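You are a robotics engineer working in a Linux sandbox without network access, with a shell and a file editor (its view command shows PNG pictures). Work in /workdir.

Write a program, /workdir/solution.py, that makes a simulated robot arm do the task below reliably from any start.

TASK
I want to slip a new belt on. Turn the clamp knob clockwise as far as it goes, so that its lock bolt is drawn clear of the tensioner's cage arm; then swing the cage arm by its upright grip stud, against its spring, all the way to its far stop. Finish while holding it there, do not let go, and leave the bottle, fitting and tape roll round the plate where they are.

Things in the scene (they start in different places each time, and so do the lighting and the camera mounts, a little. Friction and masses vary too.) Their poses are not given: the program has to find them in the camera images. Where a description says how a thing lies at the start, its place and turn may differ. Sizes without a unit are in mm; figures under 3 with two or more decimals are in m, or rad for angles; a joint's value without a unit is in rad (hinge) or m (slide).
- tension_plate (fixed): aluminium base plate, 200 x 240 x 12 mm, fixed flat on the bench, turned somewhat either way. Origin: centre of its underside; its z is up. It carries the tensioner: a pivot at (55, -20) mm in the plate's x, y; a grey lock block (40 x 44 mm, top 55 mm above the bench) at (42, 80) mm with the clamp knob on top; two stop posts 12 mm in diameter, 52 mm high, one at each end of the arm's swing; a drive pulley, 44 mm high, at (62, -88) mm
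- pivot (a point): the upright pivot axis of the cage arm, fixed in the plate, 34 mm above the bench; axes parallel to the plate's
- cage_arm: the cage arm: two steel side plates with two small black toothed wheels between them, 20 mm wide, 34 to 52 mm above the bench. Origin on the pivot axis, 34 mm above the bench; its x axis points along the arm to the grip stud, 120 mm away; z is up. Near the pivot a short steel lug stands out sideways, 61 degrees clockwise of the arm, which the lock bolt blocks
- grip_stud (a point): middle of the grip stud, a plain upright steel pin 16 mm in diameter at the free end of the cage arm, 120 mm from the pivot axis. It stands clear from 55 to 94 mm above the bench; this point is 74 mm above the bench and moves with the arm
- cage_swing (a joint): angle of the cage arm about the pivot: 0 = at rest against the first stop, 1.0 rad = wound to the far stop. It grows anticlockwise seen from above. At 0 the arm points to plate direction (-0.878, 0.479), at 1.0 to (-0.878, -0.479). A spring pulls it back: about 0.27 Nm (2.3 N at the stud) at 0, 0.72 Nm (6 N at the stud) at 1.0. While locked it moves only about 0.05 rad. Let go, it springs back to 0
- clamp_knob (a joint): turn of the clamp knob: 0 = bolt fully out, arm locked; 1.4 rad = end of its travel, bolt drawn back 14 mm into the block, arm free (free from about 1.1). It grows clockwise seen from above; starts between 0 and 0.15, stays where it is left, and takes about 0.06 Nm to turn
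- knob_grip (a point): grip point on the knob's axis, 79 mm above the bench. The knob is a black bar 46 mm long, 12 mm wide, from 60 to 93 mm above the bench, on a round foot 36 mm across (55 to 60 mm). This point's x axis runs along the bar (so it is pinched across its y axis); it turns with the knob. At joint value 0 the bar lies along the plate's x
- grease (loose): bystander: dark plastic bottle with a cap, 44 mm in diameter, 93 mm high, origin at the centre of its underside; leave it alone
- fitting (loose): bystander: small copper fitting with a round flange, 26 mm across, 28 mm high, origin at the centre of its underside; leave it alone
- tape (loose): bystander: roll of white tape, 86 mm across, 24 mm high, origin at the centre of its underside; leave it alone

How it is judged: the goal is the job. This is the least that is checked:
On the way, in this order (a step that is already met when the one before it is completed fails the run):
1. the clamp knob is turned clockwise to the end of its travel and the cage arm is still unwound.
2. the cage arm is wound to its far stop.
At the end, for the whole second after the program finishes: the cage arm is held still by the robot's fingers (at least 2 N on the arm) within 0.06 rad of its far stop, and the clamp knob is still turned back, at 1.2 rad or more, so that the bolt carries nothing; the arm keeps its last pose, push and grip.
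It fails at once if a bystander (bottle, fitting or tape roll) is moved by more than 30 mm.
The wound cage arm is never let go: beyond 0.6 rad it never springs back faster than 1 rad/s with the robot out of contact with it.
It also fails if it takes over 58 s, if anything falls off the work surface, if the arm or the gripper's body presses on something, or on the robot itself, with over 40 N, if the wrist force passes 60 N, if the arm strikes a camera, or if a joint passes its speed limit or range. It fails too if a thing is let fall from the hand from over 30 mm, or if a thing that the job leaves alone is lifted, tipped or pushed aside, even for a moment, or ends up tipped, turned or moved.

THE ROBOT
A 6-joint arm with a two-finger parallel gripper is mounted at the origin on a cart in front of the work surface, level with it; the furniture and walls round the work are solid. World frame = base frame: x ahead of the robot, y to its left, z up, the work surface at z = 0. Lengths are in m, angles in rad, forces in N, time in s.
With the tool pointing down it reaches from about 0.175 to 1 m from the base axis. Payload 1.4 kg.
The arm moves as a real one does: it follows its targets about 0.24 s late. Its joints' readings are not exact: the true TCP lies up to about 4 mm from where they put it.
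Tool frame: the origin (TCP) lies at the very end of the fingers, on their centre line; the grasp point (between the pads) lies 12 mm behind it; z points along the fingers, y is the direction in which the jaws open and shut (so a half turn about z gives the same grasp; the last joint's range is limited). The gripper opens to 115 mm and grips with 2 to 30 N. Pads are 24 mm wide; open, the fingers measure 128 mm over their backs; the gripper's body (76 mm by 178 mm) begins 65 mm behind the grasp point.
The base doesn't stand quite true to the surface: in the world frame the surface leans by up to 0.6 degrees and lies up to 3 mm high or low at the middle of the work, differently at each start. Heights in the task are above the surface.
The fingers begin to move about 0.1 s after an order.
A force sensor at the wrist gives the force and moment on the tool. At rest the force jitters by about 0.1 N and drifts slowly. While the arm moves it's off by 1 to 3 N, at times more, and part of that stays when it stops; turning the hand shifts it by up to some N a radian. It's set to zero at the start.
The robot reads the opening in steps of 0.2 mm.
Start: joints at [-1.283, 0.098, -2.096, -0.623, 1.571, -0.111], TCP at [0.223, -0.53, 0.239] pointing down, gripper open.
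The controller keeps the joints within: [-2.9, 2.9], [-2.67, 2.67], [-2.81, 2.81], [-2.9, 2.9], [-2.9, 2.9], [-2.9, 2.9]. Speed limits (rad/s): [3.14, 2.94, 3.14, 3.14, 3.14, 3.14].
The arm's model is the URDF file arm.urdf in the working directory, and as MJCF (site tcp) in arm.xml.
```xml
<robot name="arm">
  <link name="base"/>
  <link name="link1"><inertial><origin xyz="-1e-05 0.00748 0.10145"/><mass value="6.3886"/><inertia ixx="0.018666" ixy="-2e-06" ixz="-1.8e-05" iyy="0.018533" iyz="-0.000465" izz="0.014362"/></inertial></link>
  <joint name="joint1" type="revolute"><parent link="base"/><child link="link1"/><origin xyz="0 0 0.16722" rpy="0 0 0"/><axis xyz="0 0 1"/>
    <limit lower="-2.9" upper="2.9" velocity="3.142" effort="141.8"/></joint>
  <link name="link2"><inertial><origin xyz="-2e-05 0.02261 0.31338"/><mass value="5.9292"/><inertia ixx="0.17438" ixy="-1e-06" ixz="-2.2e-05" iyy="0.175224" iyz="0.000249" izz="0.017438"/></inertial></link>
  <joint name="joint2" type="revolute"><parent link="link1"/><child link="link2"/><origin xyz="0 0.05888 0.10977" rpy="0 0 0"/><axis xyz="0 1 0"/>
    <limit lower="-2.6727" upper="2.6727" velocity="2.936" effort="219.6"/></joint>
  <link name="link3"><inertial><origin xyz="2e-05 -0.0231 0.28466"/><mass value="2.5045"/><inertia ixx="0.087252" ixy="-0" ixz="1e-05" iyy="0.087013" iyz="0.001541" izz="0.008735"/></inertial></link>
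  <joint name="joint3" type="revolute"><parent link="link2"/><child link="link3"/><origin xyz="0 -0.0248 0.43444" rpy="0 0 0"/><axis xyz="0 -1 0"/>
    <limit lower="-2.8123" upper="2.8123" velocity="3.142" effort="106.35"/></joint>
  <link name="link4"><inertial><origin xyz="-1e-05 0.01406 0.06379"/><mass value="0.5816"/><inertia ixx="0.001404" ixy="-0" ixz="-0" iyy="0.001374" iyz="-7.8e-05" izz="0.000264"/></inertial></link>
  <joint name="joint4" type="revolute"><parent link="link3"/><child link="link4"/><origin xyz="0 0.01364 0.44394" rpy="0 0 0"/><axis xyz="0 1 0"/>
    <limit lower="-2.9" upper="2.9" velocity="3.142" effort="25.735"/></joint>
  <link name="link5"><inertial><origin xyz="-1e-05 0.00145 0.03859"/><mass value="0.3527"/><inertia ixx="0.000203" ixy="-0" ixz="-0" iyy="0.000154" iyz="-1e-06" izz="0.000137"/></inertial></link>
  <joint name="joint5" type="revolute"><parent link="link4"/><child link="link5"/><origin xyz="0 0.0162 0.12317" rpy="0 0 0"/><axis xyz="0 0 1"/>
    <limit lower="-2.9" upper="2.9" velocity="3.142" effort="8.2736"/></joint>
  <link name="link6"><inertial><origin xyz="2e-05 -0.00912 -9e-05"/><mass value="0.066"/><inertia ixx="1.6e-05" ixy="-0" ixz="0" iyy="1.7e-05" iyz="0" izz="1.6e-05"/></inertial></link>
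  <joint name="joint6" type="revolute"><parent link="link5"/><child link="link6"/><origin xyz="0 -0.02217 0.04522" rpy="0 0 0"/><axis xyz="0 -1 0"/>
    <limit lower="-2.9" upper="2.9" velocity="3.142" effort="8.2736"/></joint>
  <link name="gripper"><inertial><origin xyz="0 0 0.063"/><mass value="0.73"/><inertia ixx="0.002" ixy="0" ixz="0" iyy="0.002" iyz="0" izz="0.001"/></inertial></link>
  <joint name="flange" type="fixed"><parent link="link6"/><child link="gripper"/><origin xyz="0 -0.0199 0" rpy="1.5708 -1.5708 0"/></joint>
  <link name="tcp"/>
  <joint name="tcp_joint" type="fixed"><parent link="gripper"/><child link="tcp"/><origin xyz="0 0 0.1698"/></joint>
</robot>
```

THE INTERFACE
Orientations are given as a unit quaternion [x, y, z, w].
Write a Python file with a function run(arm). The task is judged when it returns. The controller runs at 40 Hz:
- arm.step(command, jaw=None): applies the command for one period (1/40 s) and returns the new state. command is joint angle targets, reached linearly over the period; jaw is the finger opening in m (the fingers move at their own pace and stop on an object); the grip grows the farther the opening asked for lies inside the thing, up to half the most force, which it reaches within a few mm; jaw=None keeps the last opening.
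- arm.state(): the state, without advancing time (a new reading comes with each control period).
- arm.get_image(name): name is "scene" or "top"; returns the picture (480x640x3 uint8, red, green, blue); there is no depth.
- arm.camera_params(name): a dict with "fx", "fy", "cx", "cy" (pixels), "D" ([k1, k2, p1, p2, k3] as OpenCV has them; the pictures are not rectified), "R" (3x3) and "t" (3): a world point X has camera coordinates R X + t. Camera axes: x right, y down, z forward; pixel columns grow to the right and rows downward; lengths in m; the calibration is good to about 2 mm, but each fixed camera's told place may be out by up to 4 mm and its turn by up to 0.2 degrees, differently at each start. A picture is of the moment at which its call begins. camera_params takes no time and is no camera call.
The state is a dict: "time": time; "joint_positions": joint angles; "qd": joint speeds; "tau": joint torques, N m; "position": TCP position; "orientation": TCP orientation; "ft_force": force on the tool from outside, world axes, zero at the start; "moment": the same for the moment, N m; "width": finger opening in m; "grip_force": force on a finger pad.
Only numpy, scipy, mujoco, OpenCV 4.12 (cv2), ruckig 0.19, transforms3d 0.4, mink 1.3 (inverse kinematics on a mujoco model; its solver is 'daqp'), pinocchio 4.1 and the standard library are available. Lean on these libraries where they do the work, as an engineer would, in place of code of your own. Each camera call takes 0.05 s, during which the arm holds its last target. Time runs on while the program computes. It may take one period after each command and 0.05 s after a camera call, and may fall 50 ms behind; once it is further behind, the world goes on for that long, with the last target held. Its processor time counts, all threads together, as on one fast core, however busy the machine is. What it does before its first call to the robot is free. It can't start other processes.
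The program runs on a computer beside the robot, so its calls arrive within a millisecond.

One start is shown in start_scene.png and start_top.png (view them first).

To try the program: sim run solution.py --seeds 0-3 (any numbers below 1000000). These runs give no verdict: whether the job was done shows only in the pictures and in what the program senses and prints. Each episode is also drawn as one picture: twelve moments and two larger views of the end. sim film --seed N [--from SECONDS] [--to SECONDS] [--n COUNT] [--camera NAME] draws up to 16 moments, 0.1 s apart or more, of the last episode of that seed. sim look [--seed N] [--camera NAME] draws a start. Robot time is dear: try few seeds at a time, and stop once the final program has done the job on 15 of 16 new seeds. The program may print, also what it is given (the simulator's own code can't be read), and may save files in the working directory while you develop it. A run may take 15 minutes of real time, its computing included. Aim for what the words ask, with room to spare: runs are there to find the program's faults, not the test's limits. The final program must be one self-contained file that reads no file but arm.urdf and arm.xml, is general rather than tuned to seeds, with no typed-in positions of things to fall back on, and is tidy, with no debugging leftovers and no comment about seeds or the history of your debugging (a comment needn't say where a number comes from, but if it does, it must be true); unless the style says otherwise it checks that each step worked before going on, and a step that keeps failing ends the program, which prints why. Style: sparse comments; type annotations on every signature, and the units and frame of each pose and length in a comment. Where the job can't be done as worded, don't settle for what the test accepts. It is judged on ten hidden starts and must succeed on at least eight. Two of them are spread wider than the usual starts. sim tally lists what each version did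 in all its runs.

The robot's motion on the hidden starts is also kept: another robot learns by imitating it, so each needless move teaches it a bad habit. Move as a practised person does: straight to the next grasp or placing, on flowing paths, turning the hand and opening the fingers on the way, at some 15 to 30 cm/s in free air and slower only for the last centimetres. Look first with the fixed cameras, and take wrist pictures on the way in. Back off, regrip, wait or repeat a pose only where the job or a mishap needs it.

View /workdir/start_scene.png

View /workdir/start_top.png

```bash
cd /workdir; ls -la; cat arm.xml; sim --help; nproc
```

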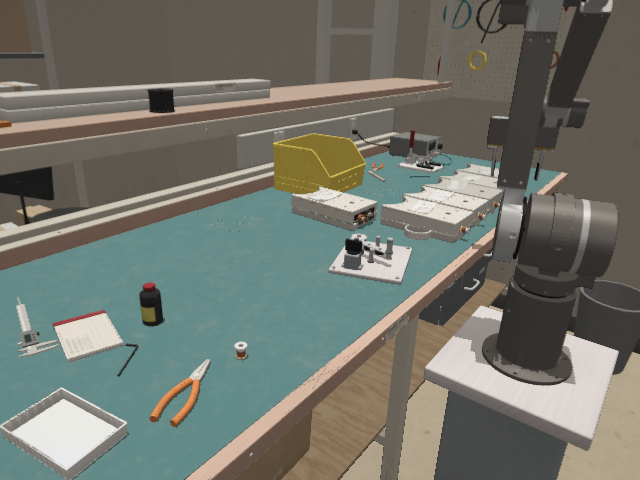

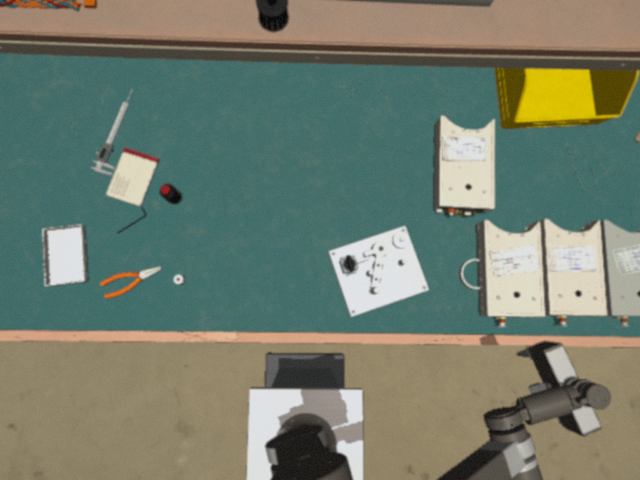

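```text
total 816
drwxr-xr-x  3 agent agent   4096 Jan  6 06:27 .
drwxr-xr-x 23 root  root    4096 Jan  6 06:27 ..
-rw-r--r--  1 agent agent   3050 Jan  1  1970 arm.urdf
-rw-r--r--  1 agent agent   2087 Jan  1  1970 arm.xml
drwxr-xr-x  2 agent agent   4096 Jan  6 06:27 pics
-rw-r--r--  1 agent agent 341057 Jan  1  1970 start_scene.png
-rw-r--r--  1 agent agent 468388 Jan  1  1970 start_top.png
<mujoco model="arm">
  <compiler angle="radian" eulerseq="XYZ"/>
  <worldbody>
    <body name="link1" pos="0 0 0.16722" euler="0 0 0">
      <joint name="joint1" axis="0 0 1" range="-2.9 2.9" armature="4.1"/>
      <inertial pos="-1e-05 0.00748 0.10145" mass="6.3886" fullinertia="0.018666 0.018533 0.014362 -2e-06 -1.8e-05 -0.000465"/>
      <body name="link2" pos="0 0.05888 0.10977" euler="0 0 0">
        <joint name="joint2" axis="0 1 0" range="-2.6727 2.6727" armature="10.9"/>
        <inertial pos="-2e-05 0.02261 0.31338" mass="5.9292" fullinertia="0.17438 0.175224 0.017438 -1e-06 -2.2e-05 0.000249"/>
        <body name="link3" pos="0 -0.0248 0.43444" euler="0 0 0">
          <joint name="joint3" axis="0 -1 0" range="-2.8123 2.8123" armature="3.72"/>
          <inertial pos="2e-05 -0.0231 0.28466" mass="2.5045" fullinertia="0.087252 0.087013 0.008735 -0 1e-05 0.001541"/>
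          <body name="link4" pos="0 0.01364 0.44394" euler="0 0 0">
            <joint name="joint4" axis="0 1 0" range="-2.9 2.9" armature="0.237"/>
            <inertial pos="-1e-05 0.01406 0.06379" mass="0.5816" fullinertia="0.001404 0.001374 0.000264 -0 -0 -7.8e-05"/>
            <body name="link5" pos="0 0.0162 0.12317" euler="0 0 0">
              <joint name="joint5" axis="0 0 1" range="-2.9 2.9" armature="0.0234"/>
              <inertial pos="-1e-05 0.00145 0.03859" mass="0.3527" fullinertia="0.000203 0.000154 0.000137 -0 -0 -1e-06"/>
              <body name="link6" pos="0 -0.02217 0.04522" euler="0 0 0">
                <joint name="joint6" axis="0 -1 0" range="-2.9 2.9" armature="0.0195"/>
                <inertial pos="2e-05 -0.00912 -9e-05" mass="0.066" fullinertia="1.6e-05 1.7e-05 1.6e-05 -0 0 0"/>
                <body name="gripper" pos="0 -0.0199 0" euler="1.5708 -1.5708 0">
                  <inertial pos="0 0 0.063" mass="0.73" diaginertia="0.002 0.002 0.001"/>
                  <site name="tcp" pos="0 0 0.1698"/>
                </body>
              </body>
            </body>
          </body>
        </body>
      </body>
    </body>
  </worldbody>
</mujoco>usage: sim [-h] {run,look,film,tally} ...

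positional arguments:
  {run,look,film,tally}

options:
  -h, --help            show this help message and exit
4
```

```bash
cd /workdir; for c in run look film tally; do sim $c --help; done; ls pics; cat > grab.py <<'E'
import numpy as np, pickle, time, os
def run(arm):
    d={n:(arm.get_image(n),arm.camera_params(n)) for n in ("top","scene")}
    d['top2']=arm.get_image('top')
    d['state']=arm.state()
    os.makedirs('data',exist_ok=True)
    k=abs(hash(d['top'][1]['t'][0]))%100000
    pickle.dump(d,open(f'data/g{k}.pkl','wb'))
    print(k,d['top'][1],d['scene'][1],d['state'])
E
sim run grab.py --seeds 0-1
```

```text
usage: sim run [-h] [--seeds SEEDS] [--film] program

positional arguments:
  program

options:
  -h, --help     show this help message and exit
  --seeds SEEDS
  --film
usage: sim look [-h] [--seed SEED] [--camera CAMERA]

options:
  -h, --help       show this help message and exit
  --seed SEED
  --camera CAMERA
usage: sim film [-h] [--seed SEED] [--from START] [--to STOP] [--n N]
                [--camera CAMERA]

options:
  -h, --help       show this help message and exit
  --seed SEED
  --from START
  --to STOP
  --n N
  --camera CAMERA
usage: sim tally [-h] [program]

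positional arguments:
  program

options:
  -h, --help  show this help message and exit
seed 0: ran (1.45 s)
  peaks (forces smoothed over 0.04 s; joint_speed as a share of its limit): {'wrist_N': 0.02, 'joint_speed': 0.0}
  printed:
    69568 {'fx': 476.86696188862874, 'fy': 476.86696188862874, 'cx': 317.1414880986185, 'cy': 236.1670819731123, 'D': array([0.02360967, 0.        , 0.        , 0.        , 0.        ]), 'R': array([[ 0.00404239, -0.99998659, -0.00323706],
           [-0.98810306, -0.00349664, -0.15375345],
           [ 0.15374007,  0.00382008, -0.98810394]]), 't': array([0.00904454, 0.5744313 , 1.30427364])} {'fx': 485.9258975825489, 'fy': 485.9258975825489, 'cx': 310.57551858464035, 'cy': 239.7349953356313, 'D': array([-0.00384597,  0.        ,  0.        ,  0.        ,  0.        ]), 'R': array([[-0.81757017, -0.57520132, -0.02687878],
           [-0.22019108,  0.35542056, -0.90840086],
           [ 0.53206664, -0.73676297, -0.41723545]]), 't': array([0.42981293, 0.19173711, 0.99498222])} {'time': 0.15, 'joint_positions': array([-1.28339842,  0.09791444, -2.09571397, -0.6224182 ,  1.5708026 ,
           -0.11139953]), 'qd': array([-0.00023662, -0.00019585,  0.0007019 , -0.00206344, -0.00064684,
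            0.00074832]), 'tau': array([-4.89808032e-02, -2.09450467e+01,  1.52653347e+01, -2.28121681e+00,
           -2.10238585e-03, -4.70634643e-03]), 'position': array([ 0.22325421, -0.52980031,  0.23844247]), 'orientation': array([ 8.33159759e-01, -5.53032344e-01, -1.56606532e-04, -1.35307738e-04]), 'ft_force': array([ 0.0076896 ,  0.04602165, -0.03528399]), 'moment': array([ 0.00149676, -0.00591086,  0.00224468]), 'grip_force': 0.0, 'width': 0.115107}
seed 1: ran (1.45 s)
  peaks (forces smoothed over 0.04 s; joint_speed as a share of its limit): {'wrist_N': 0.02, 'joint_speed': 0.0}
  printed:
    92609 {'fx': 476.86696188862874, 'fy': 476.86696188862874, 'cx': 317.1414880986185, 'cy': 236.1670819731123, 'D': array([0.02360967, 0.        , 0.        , 0.        , 0.        ]), 'R': array([[-0.0191856 , -0.99979661,  0.00621656],
           [-0.99244586,  0.01829024, -0.12131233],
           [ 0.12117395, -0.00849705, -0.99259492]]), 't': array([0.00180476, 0.5440253 , 1.31658419])} {'fx': 485.9258975825489, 'fy': 485.9258975825489, 'cx': 310.57551858464035, 'cy': 239.7349953356313, 'D': array([-0.00384597,  0.        ,  0.        ,  0.        ,  0.        ]), 'R': array([[-0.79715749, -0.60376404,  0.00298744],
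           [-0.25641741,  0.33406336, -0.90700153],
           [ 0.54661691, -0.7237891 , -0.42111672]]), 't': array([0.46972275, 0.20495177, 0.99265353])} {'time': 0.15, 'joint_positions': array([-1.28340384,  0.09858405, -2.09715649, -0.62241554,  1.57079858,
           -0.11139964]), 'qd': array([-0.0004234 ,  0.00109073, -0.00059786, -0.00043885, -0.0006612 ,
           -0.00080192]), 'tau': array([ 1.28795468e-01, -1.76148083e+01,  1.40979583e+01, -2.28803233e+00,
            5.00441626e-03, -2.27728809e-04]), 'position': array([ 0.22305016, -0.52912389,  0.23729746]), 'orientation': array([ 8.33157643e-01, -5.53034125e-01, -9.68409638e-04, -8.12856892e-04]), 'ft_force': array([0.03798278, 0.00800484, 0.00747853]), 'moment': array([ 0.00709364, -0.00124899,  0.00568882]), 'grip_force': 0.0, 'width': 0.115107}
2 run
```

```bash
cd /workdir; sim run grab.py --seeds 2-11 | grep -E '^seed|^    [0-9]' | cut -c1-30; ls data pics; sim look --seed 3 --camera top; sim look --seed 3;  sim look --seed 3 --camera foo; ls pics
```

```text
seed 2: ran (1.45 s)
    15608 {'fx': 476.866961888
seed 3: ran (1.45 s)
    91208 {'fx': 476.866961888
seed 4: ran (1.45 s)
    842 {'fx': 476.86696188862
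seed 5: ran (1.45 s)
    36124 {'fx': 476.866961888
seed 6: ran (1.45 s)
    35584 {'fx': 476.866961888
seed 7: ran (1.45 s)
    15728 {'fx': 476.866961888
seed 8: ran (1.45 s)
    22834 {'fx': 476.866961888
seed 9: ran (1.45 s)
    93540 {'fx': 476.866961888
seed 10: ran (1.45 s)
    46152 {'fx': 476.866961888
seed 11: ran (1.45 s)
    67476 {'fx': 476.866961888
data:
g15608.pkl
g15728.pkl
g22834.pkl
g35584.pkl
g36124.pkl
g46152.pkl
g67476.pkl
g69568.pkl
g842.pkl
g91208.pkl
g92609.pkl
g93540.pkl

pics:
picture: /workdir/pics/look_1.png
picture: /workdir/pics/look_2.png
look_1.png
look_2.png
refused: cameras: scene, top
```

```bash
cd /workdir; i=0; for k in 69568 92609 15608 91208 842 36124 35584 15728 22834 93540 46152 67476; do mv data/g$k.pkl data/s$i.pkl; i=$((i+1)); done
cat > v.py <<'E'
import pickle,cv2,numpy as np
for n in ('top','scene'):
    ims=[pickle.load(open(f'data/s{i}.pkl','rb'))[n][0] for i in range(12)]
    cv2.imwrite(f'pics/all_{n}.png',np.vstack([np.hstack(ims[r*3:r*3+3]) for r in range(4)])[...,::-1])
E
python v.py
```

View /workdir/pics/all_top.png

View /workdir/pics/all_scene.png

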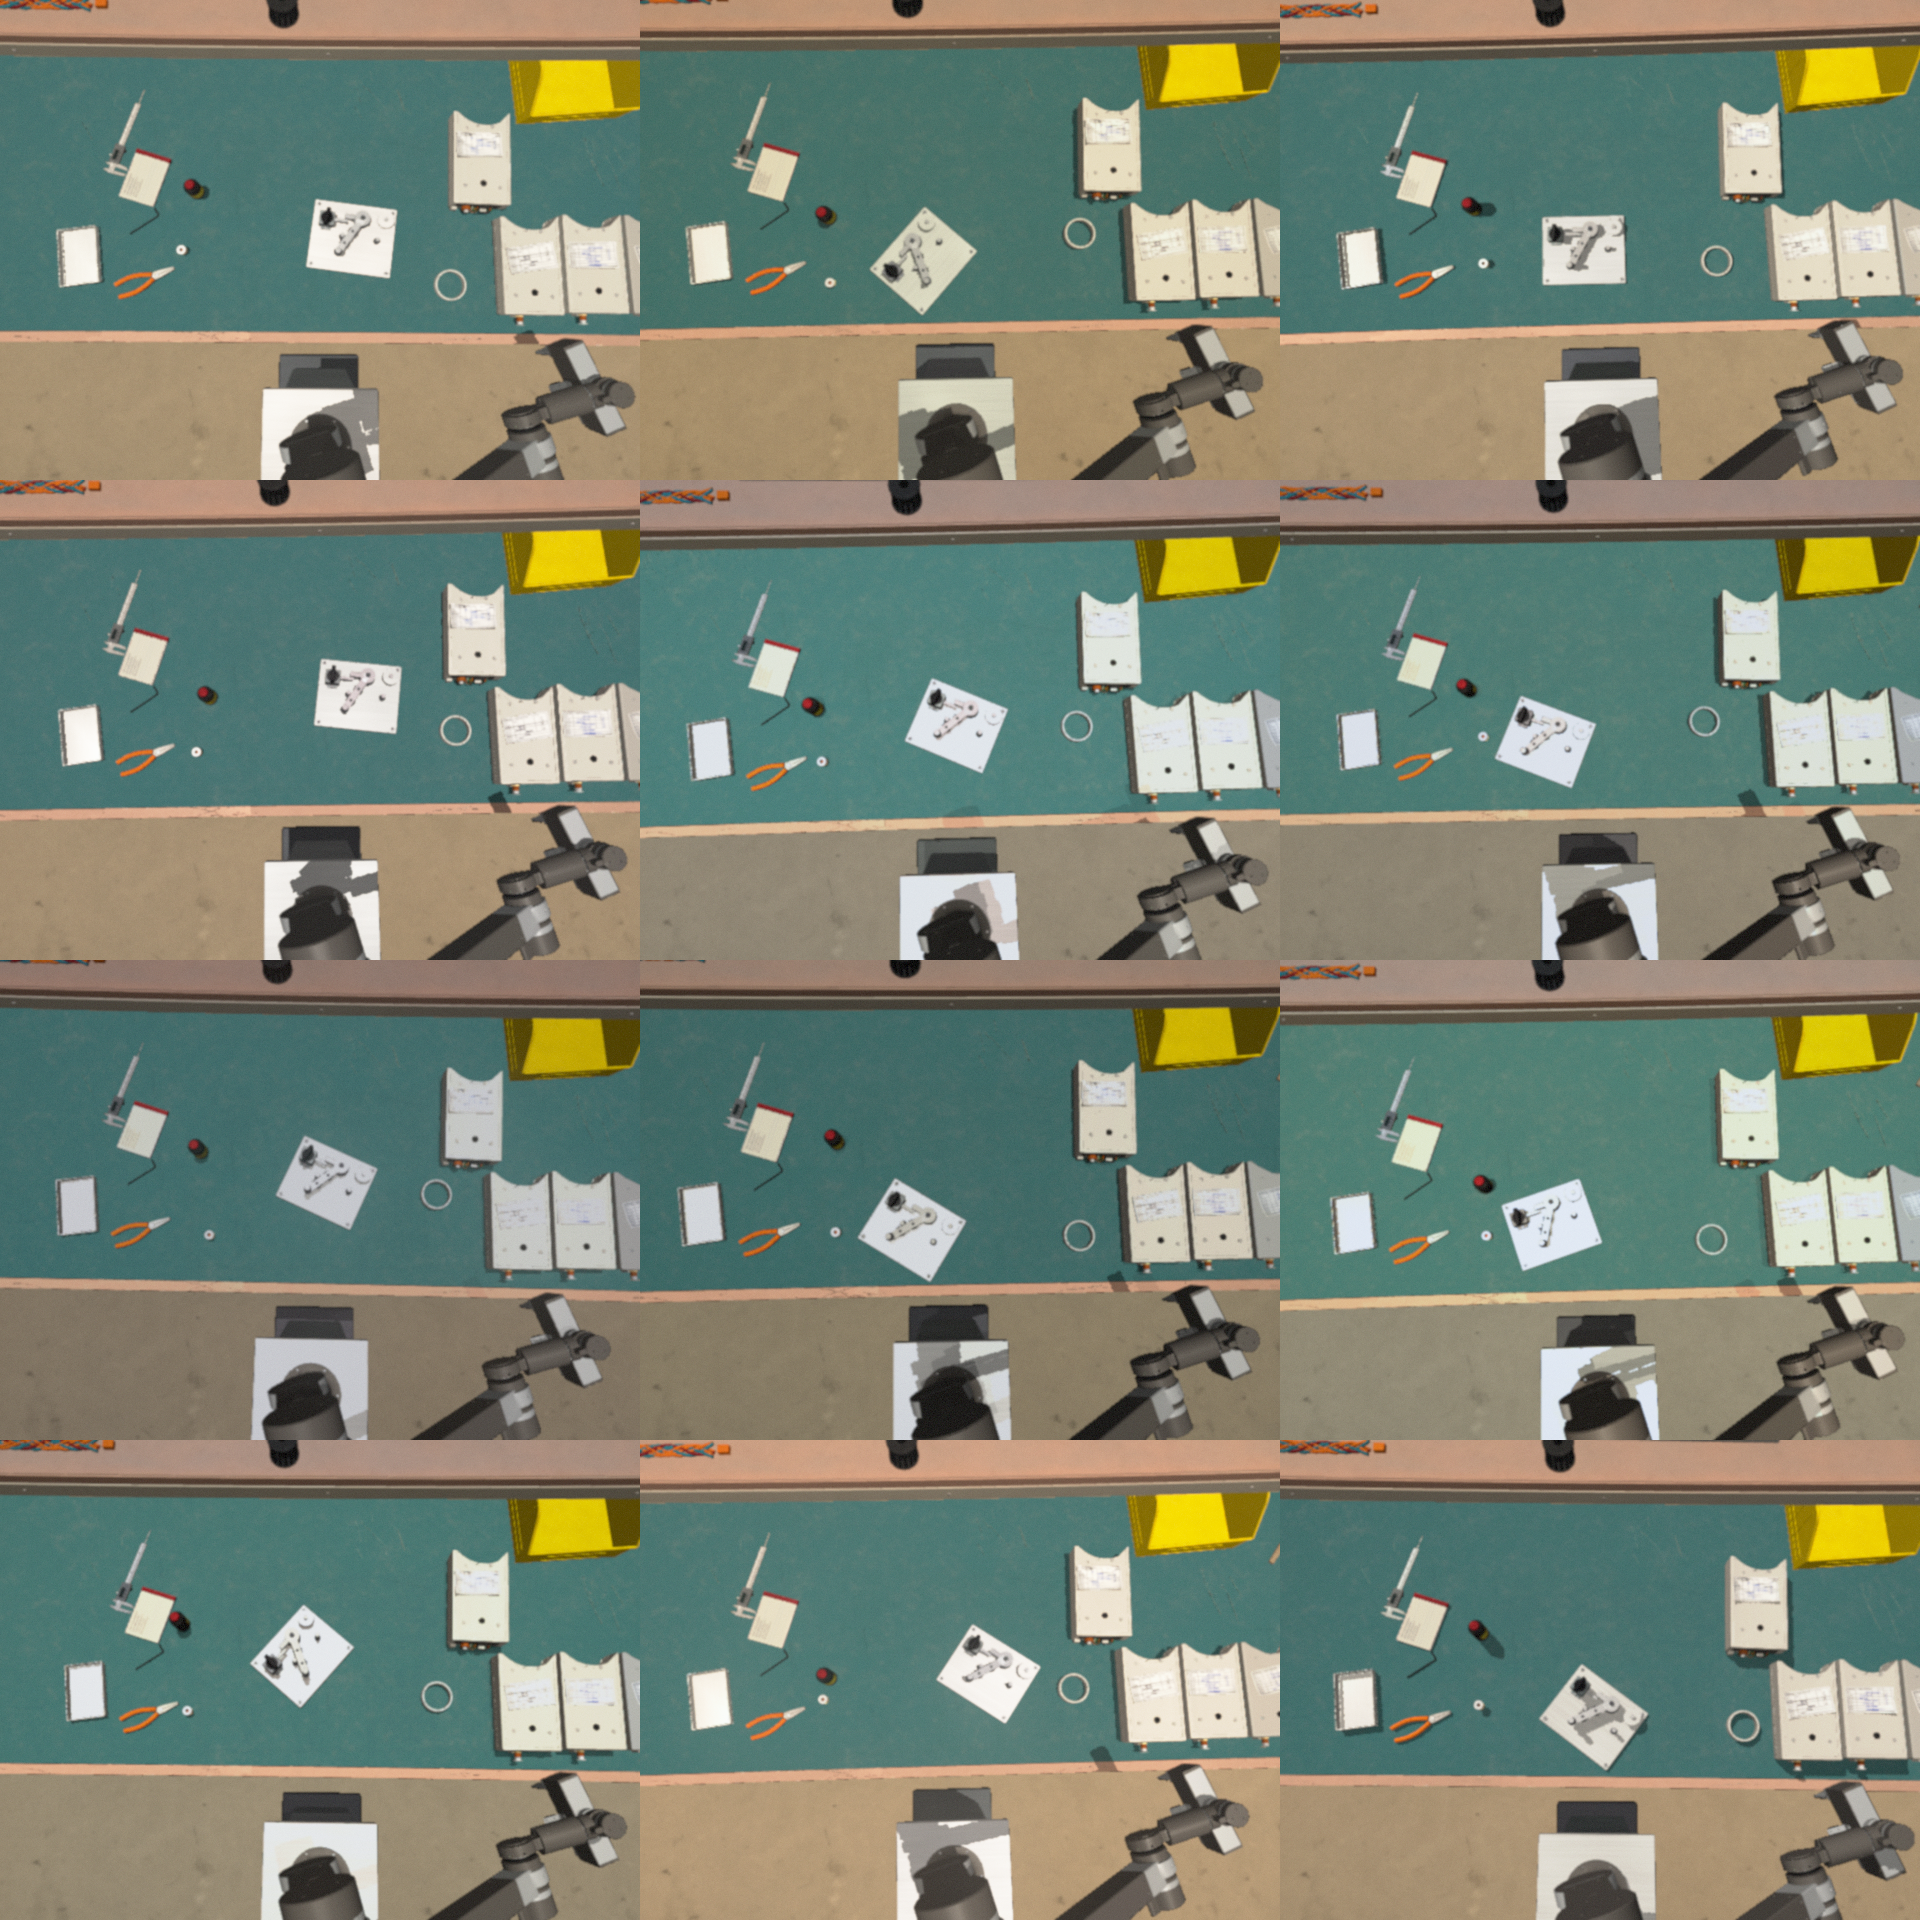

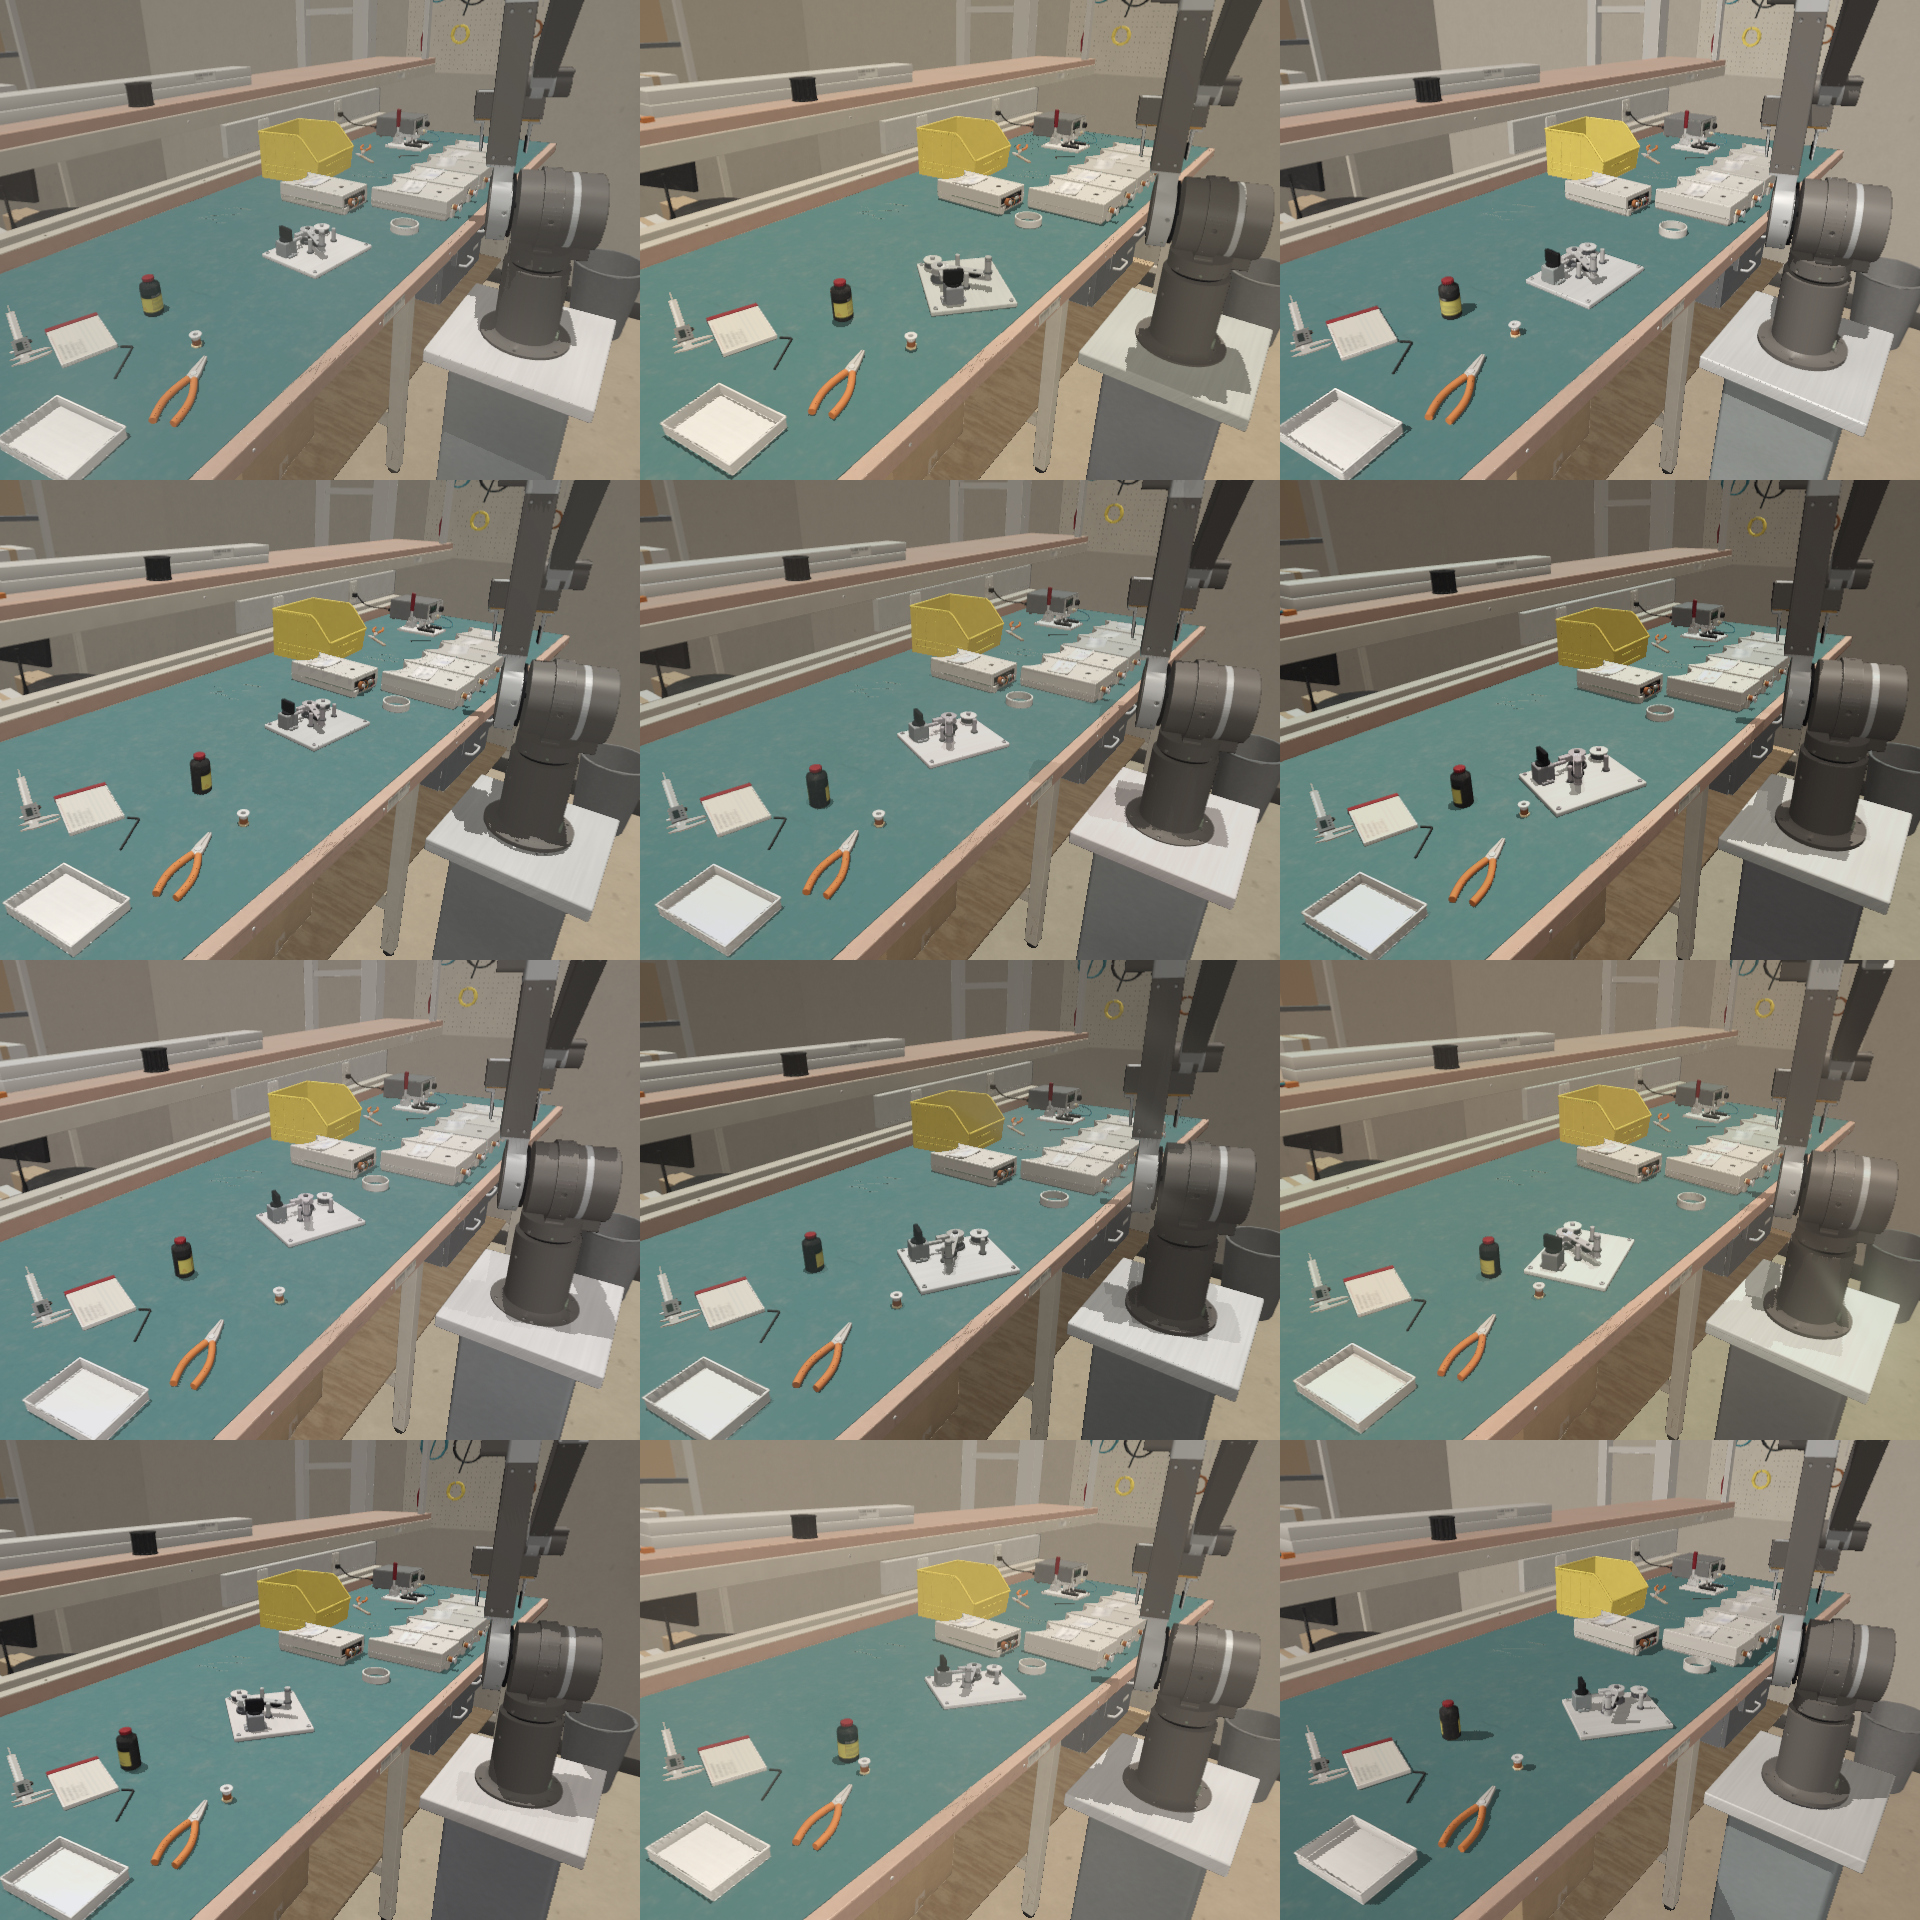

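```bash
cd /workdir; cat > vis.py <<'E'
import numpy as np, cv2
from scipy.optimize import least_squares
from scipy.ndimage import map_coordinates
HALF=np.array([.1,.12]); TOP=.012; KNOB=np.array([.042,.080])
def rot(a): return np.array([[np.cos(a),-np.sin(a)],[np.sin(a),np.cos(a)]])
def project(cam,P):
    c=P@cam['R'].T+cam['t']; x=c[...,:2]/c[...,2:]
    r2=(x*x).sum(-1,keepdims=True); k=cam['D']
    x=x*(1+k[0]*r2+k[1]*r2**2+k[4]*r2**3)
    return x*[cam['fx'],cam['fy']]+[cam['cx'],cam['cy']]
def back(cam,uv,z):
    K=np.array([[cam['fx'],0,cam['cx']],[0,cam['fy'],cam['cy']],[0,0,1]])
    n=cv2.undistortPoints(np.asarray(uv,float).reshape(-1,1,2),K,cam['D'])[:,0]
    d=np.c_[n,np.ones(len(n))]@cam['R']; o=-cam['R'].T@cam['t']
    return o+d*((z-o[2])/d[:,2:])
def world(pose,P):
    P=np.asarray(P,float)
    return np.concatenate([P[...,:2]@rot(pose[2]).T+pose[:2],P[...,2:]+pose[3]],-1)
def coarse(img,cam):
    red=cv2.GaussianBlur(img[...,0],(0,0),.7)
    out=[]
    bench=np.median(red[100:300])
    for f in (.5,):
        thr=bench+f*(np.percentile(red,97)-bench)
        cs,_=cv2.findContours((red>thr).astype(np.uint8),cv2.RETR_EXTERNAL,cv2.CHAIN_APPROX_NONE)
        for c in cs:
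            if cv2.contourArea(c)<1500: continue
            xy=back(cam,c[:,0],TOP)[:,:2]
            ctr,(w,h),a=cv2.minAreaRect(xy.astype(np.float32)); a=np.radians(a)
            if w>h: w,h,a=h,w,a+np.pi/2
            out.append((abs(w-.2)+abs(h-.24),np.array([*ctr,a,0]),w,h))
    out.sort(key=lambda o:o[0])
    p=out[0][1]
    def dark(p):
        u,v=project(cam,world(p,[*KNOB,.075])).round().astype(int); return red[v-3:v+4,u-3:u+4].mean()
    p=min([p,p+[0,0,np.pi,0]],key=dark); p[2]=(p[2]+np.pi)%(2*np.pi)-np.pi
    return p,[round(o[0],3) for o in out[:3]]
if __name__=='__main__':
    import pickle
    T=[];S=[]
    for i in range(12):
        d=pickle.load(open(f'data/s{i}.pkl','rb'))
        p,e=coarse(*d['top']); print(i,p.round(4),e)
        for n,L in (('top',T),('scene',S)):
            img,cam=d[n]; c=project(cam,world(p,[0,0,.03])).round().astype(int); o=c-[70,60]
            z=cv2.resize(img[o[1]:o[1]+120,o[0]:o[0]+140],None,fx=4.5,fy=4.5,interpolation=cv2.INTER_CUBIC)
            pts=[[sx*.1,sy*.12,zz] for sx in(-1,1) for sy in(-1,1) for zz in (0,.012)]+[[.042,.08,.093],[.055-.12*.878,-.02+.12*.479,.094],[.055,-.02,.052]]
            for q in project(cam,world(p,pts)): cv2.circle(z,tuple(((q-o+.5)*4.5-.5).round().astype(int)),2,(255,0,0),-1)
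            L.append(z)
    for n,L in (('top',T),('scene',S)):
        cv2.imwrite(f'pics/z_{n}.png',np.vstack([np.hstack(L[r*3:r*3+3]) for r in range(3)])[...,::-1])
E
python vis.py
```

View /workdir/pics/z_top.png

View /workdir/pics/z_scene.png

```text
0 [ 0.5751 -0.0882 -0.1298  0.    ] [0.004, 0.075, 0.094]
1 [0.4808 0.0897 0.8419 0.    ] [0.002, 0.072, 0.08]
2 [ 0.5245  0.0413 -0.0098  0.    ] [0.001, 0.068, 0.097]
3 [ 0.6192 -0.1191 -0.1177  0.    ] [0.001, 0.072, 0.082]
4 [ 0.5609 -0.0081 -0.4243  0.    ] [0.001, 0.07, 0.1]
5 [ 0.5008  0.1484 -0.3798  0.    ] [0.0, 0.03, 0.074]
6 [ 0.6014 -0.0363 -0.4131  0.    ] [0.001, 0.072, 0.1]
7 [ 0.4638  0.1051 -0.5577  0.    ] [0.001, 0.075, 0.103]
8 [0.4962 0.1244 0.3121 0.    ] [0.002, 0.071, 0.1]
9 [0.6338 0.0612 0.8607 0.    ] [0.001, 0.072, 0.073]
10 [ 0.5711 -0.1152 -0.5987  0.    ] [0.002, 0.071, 0.099]
11 [ 0.468   0.0112 -0.638   0.    ] [0.002, 0.066, 0.069]
```

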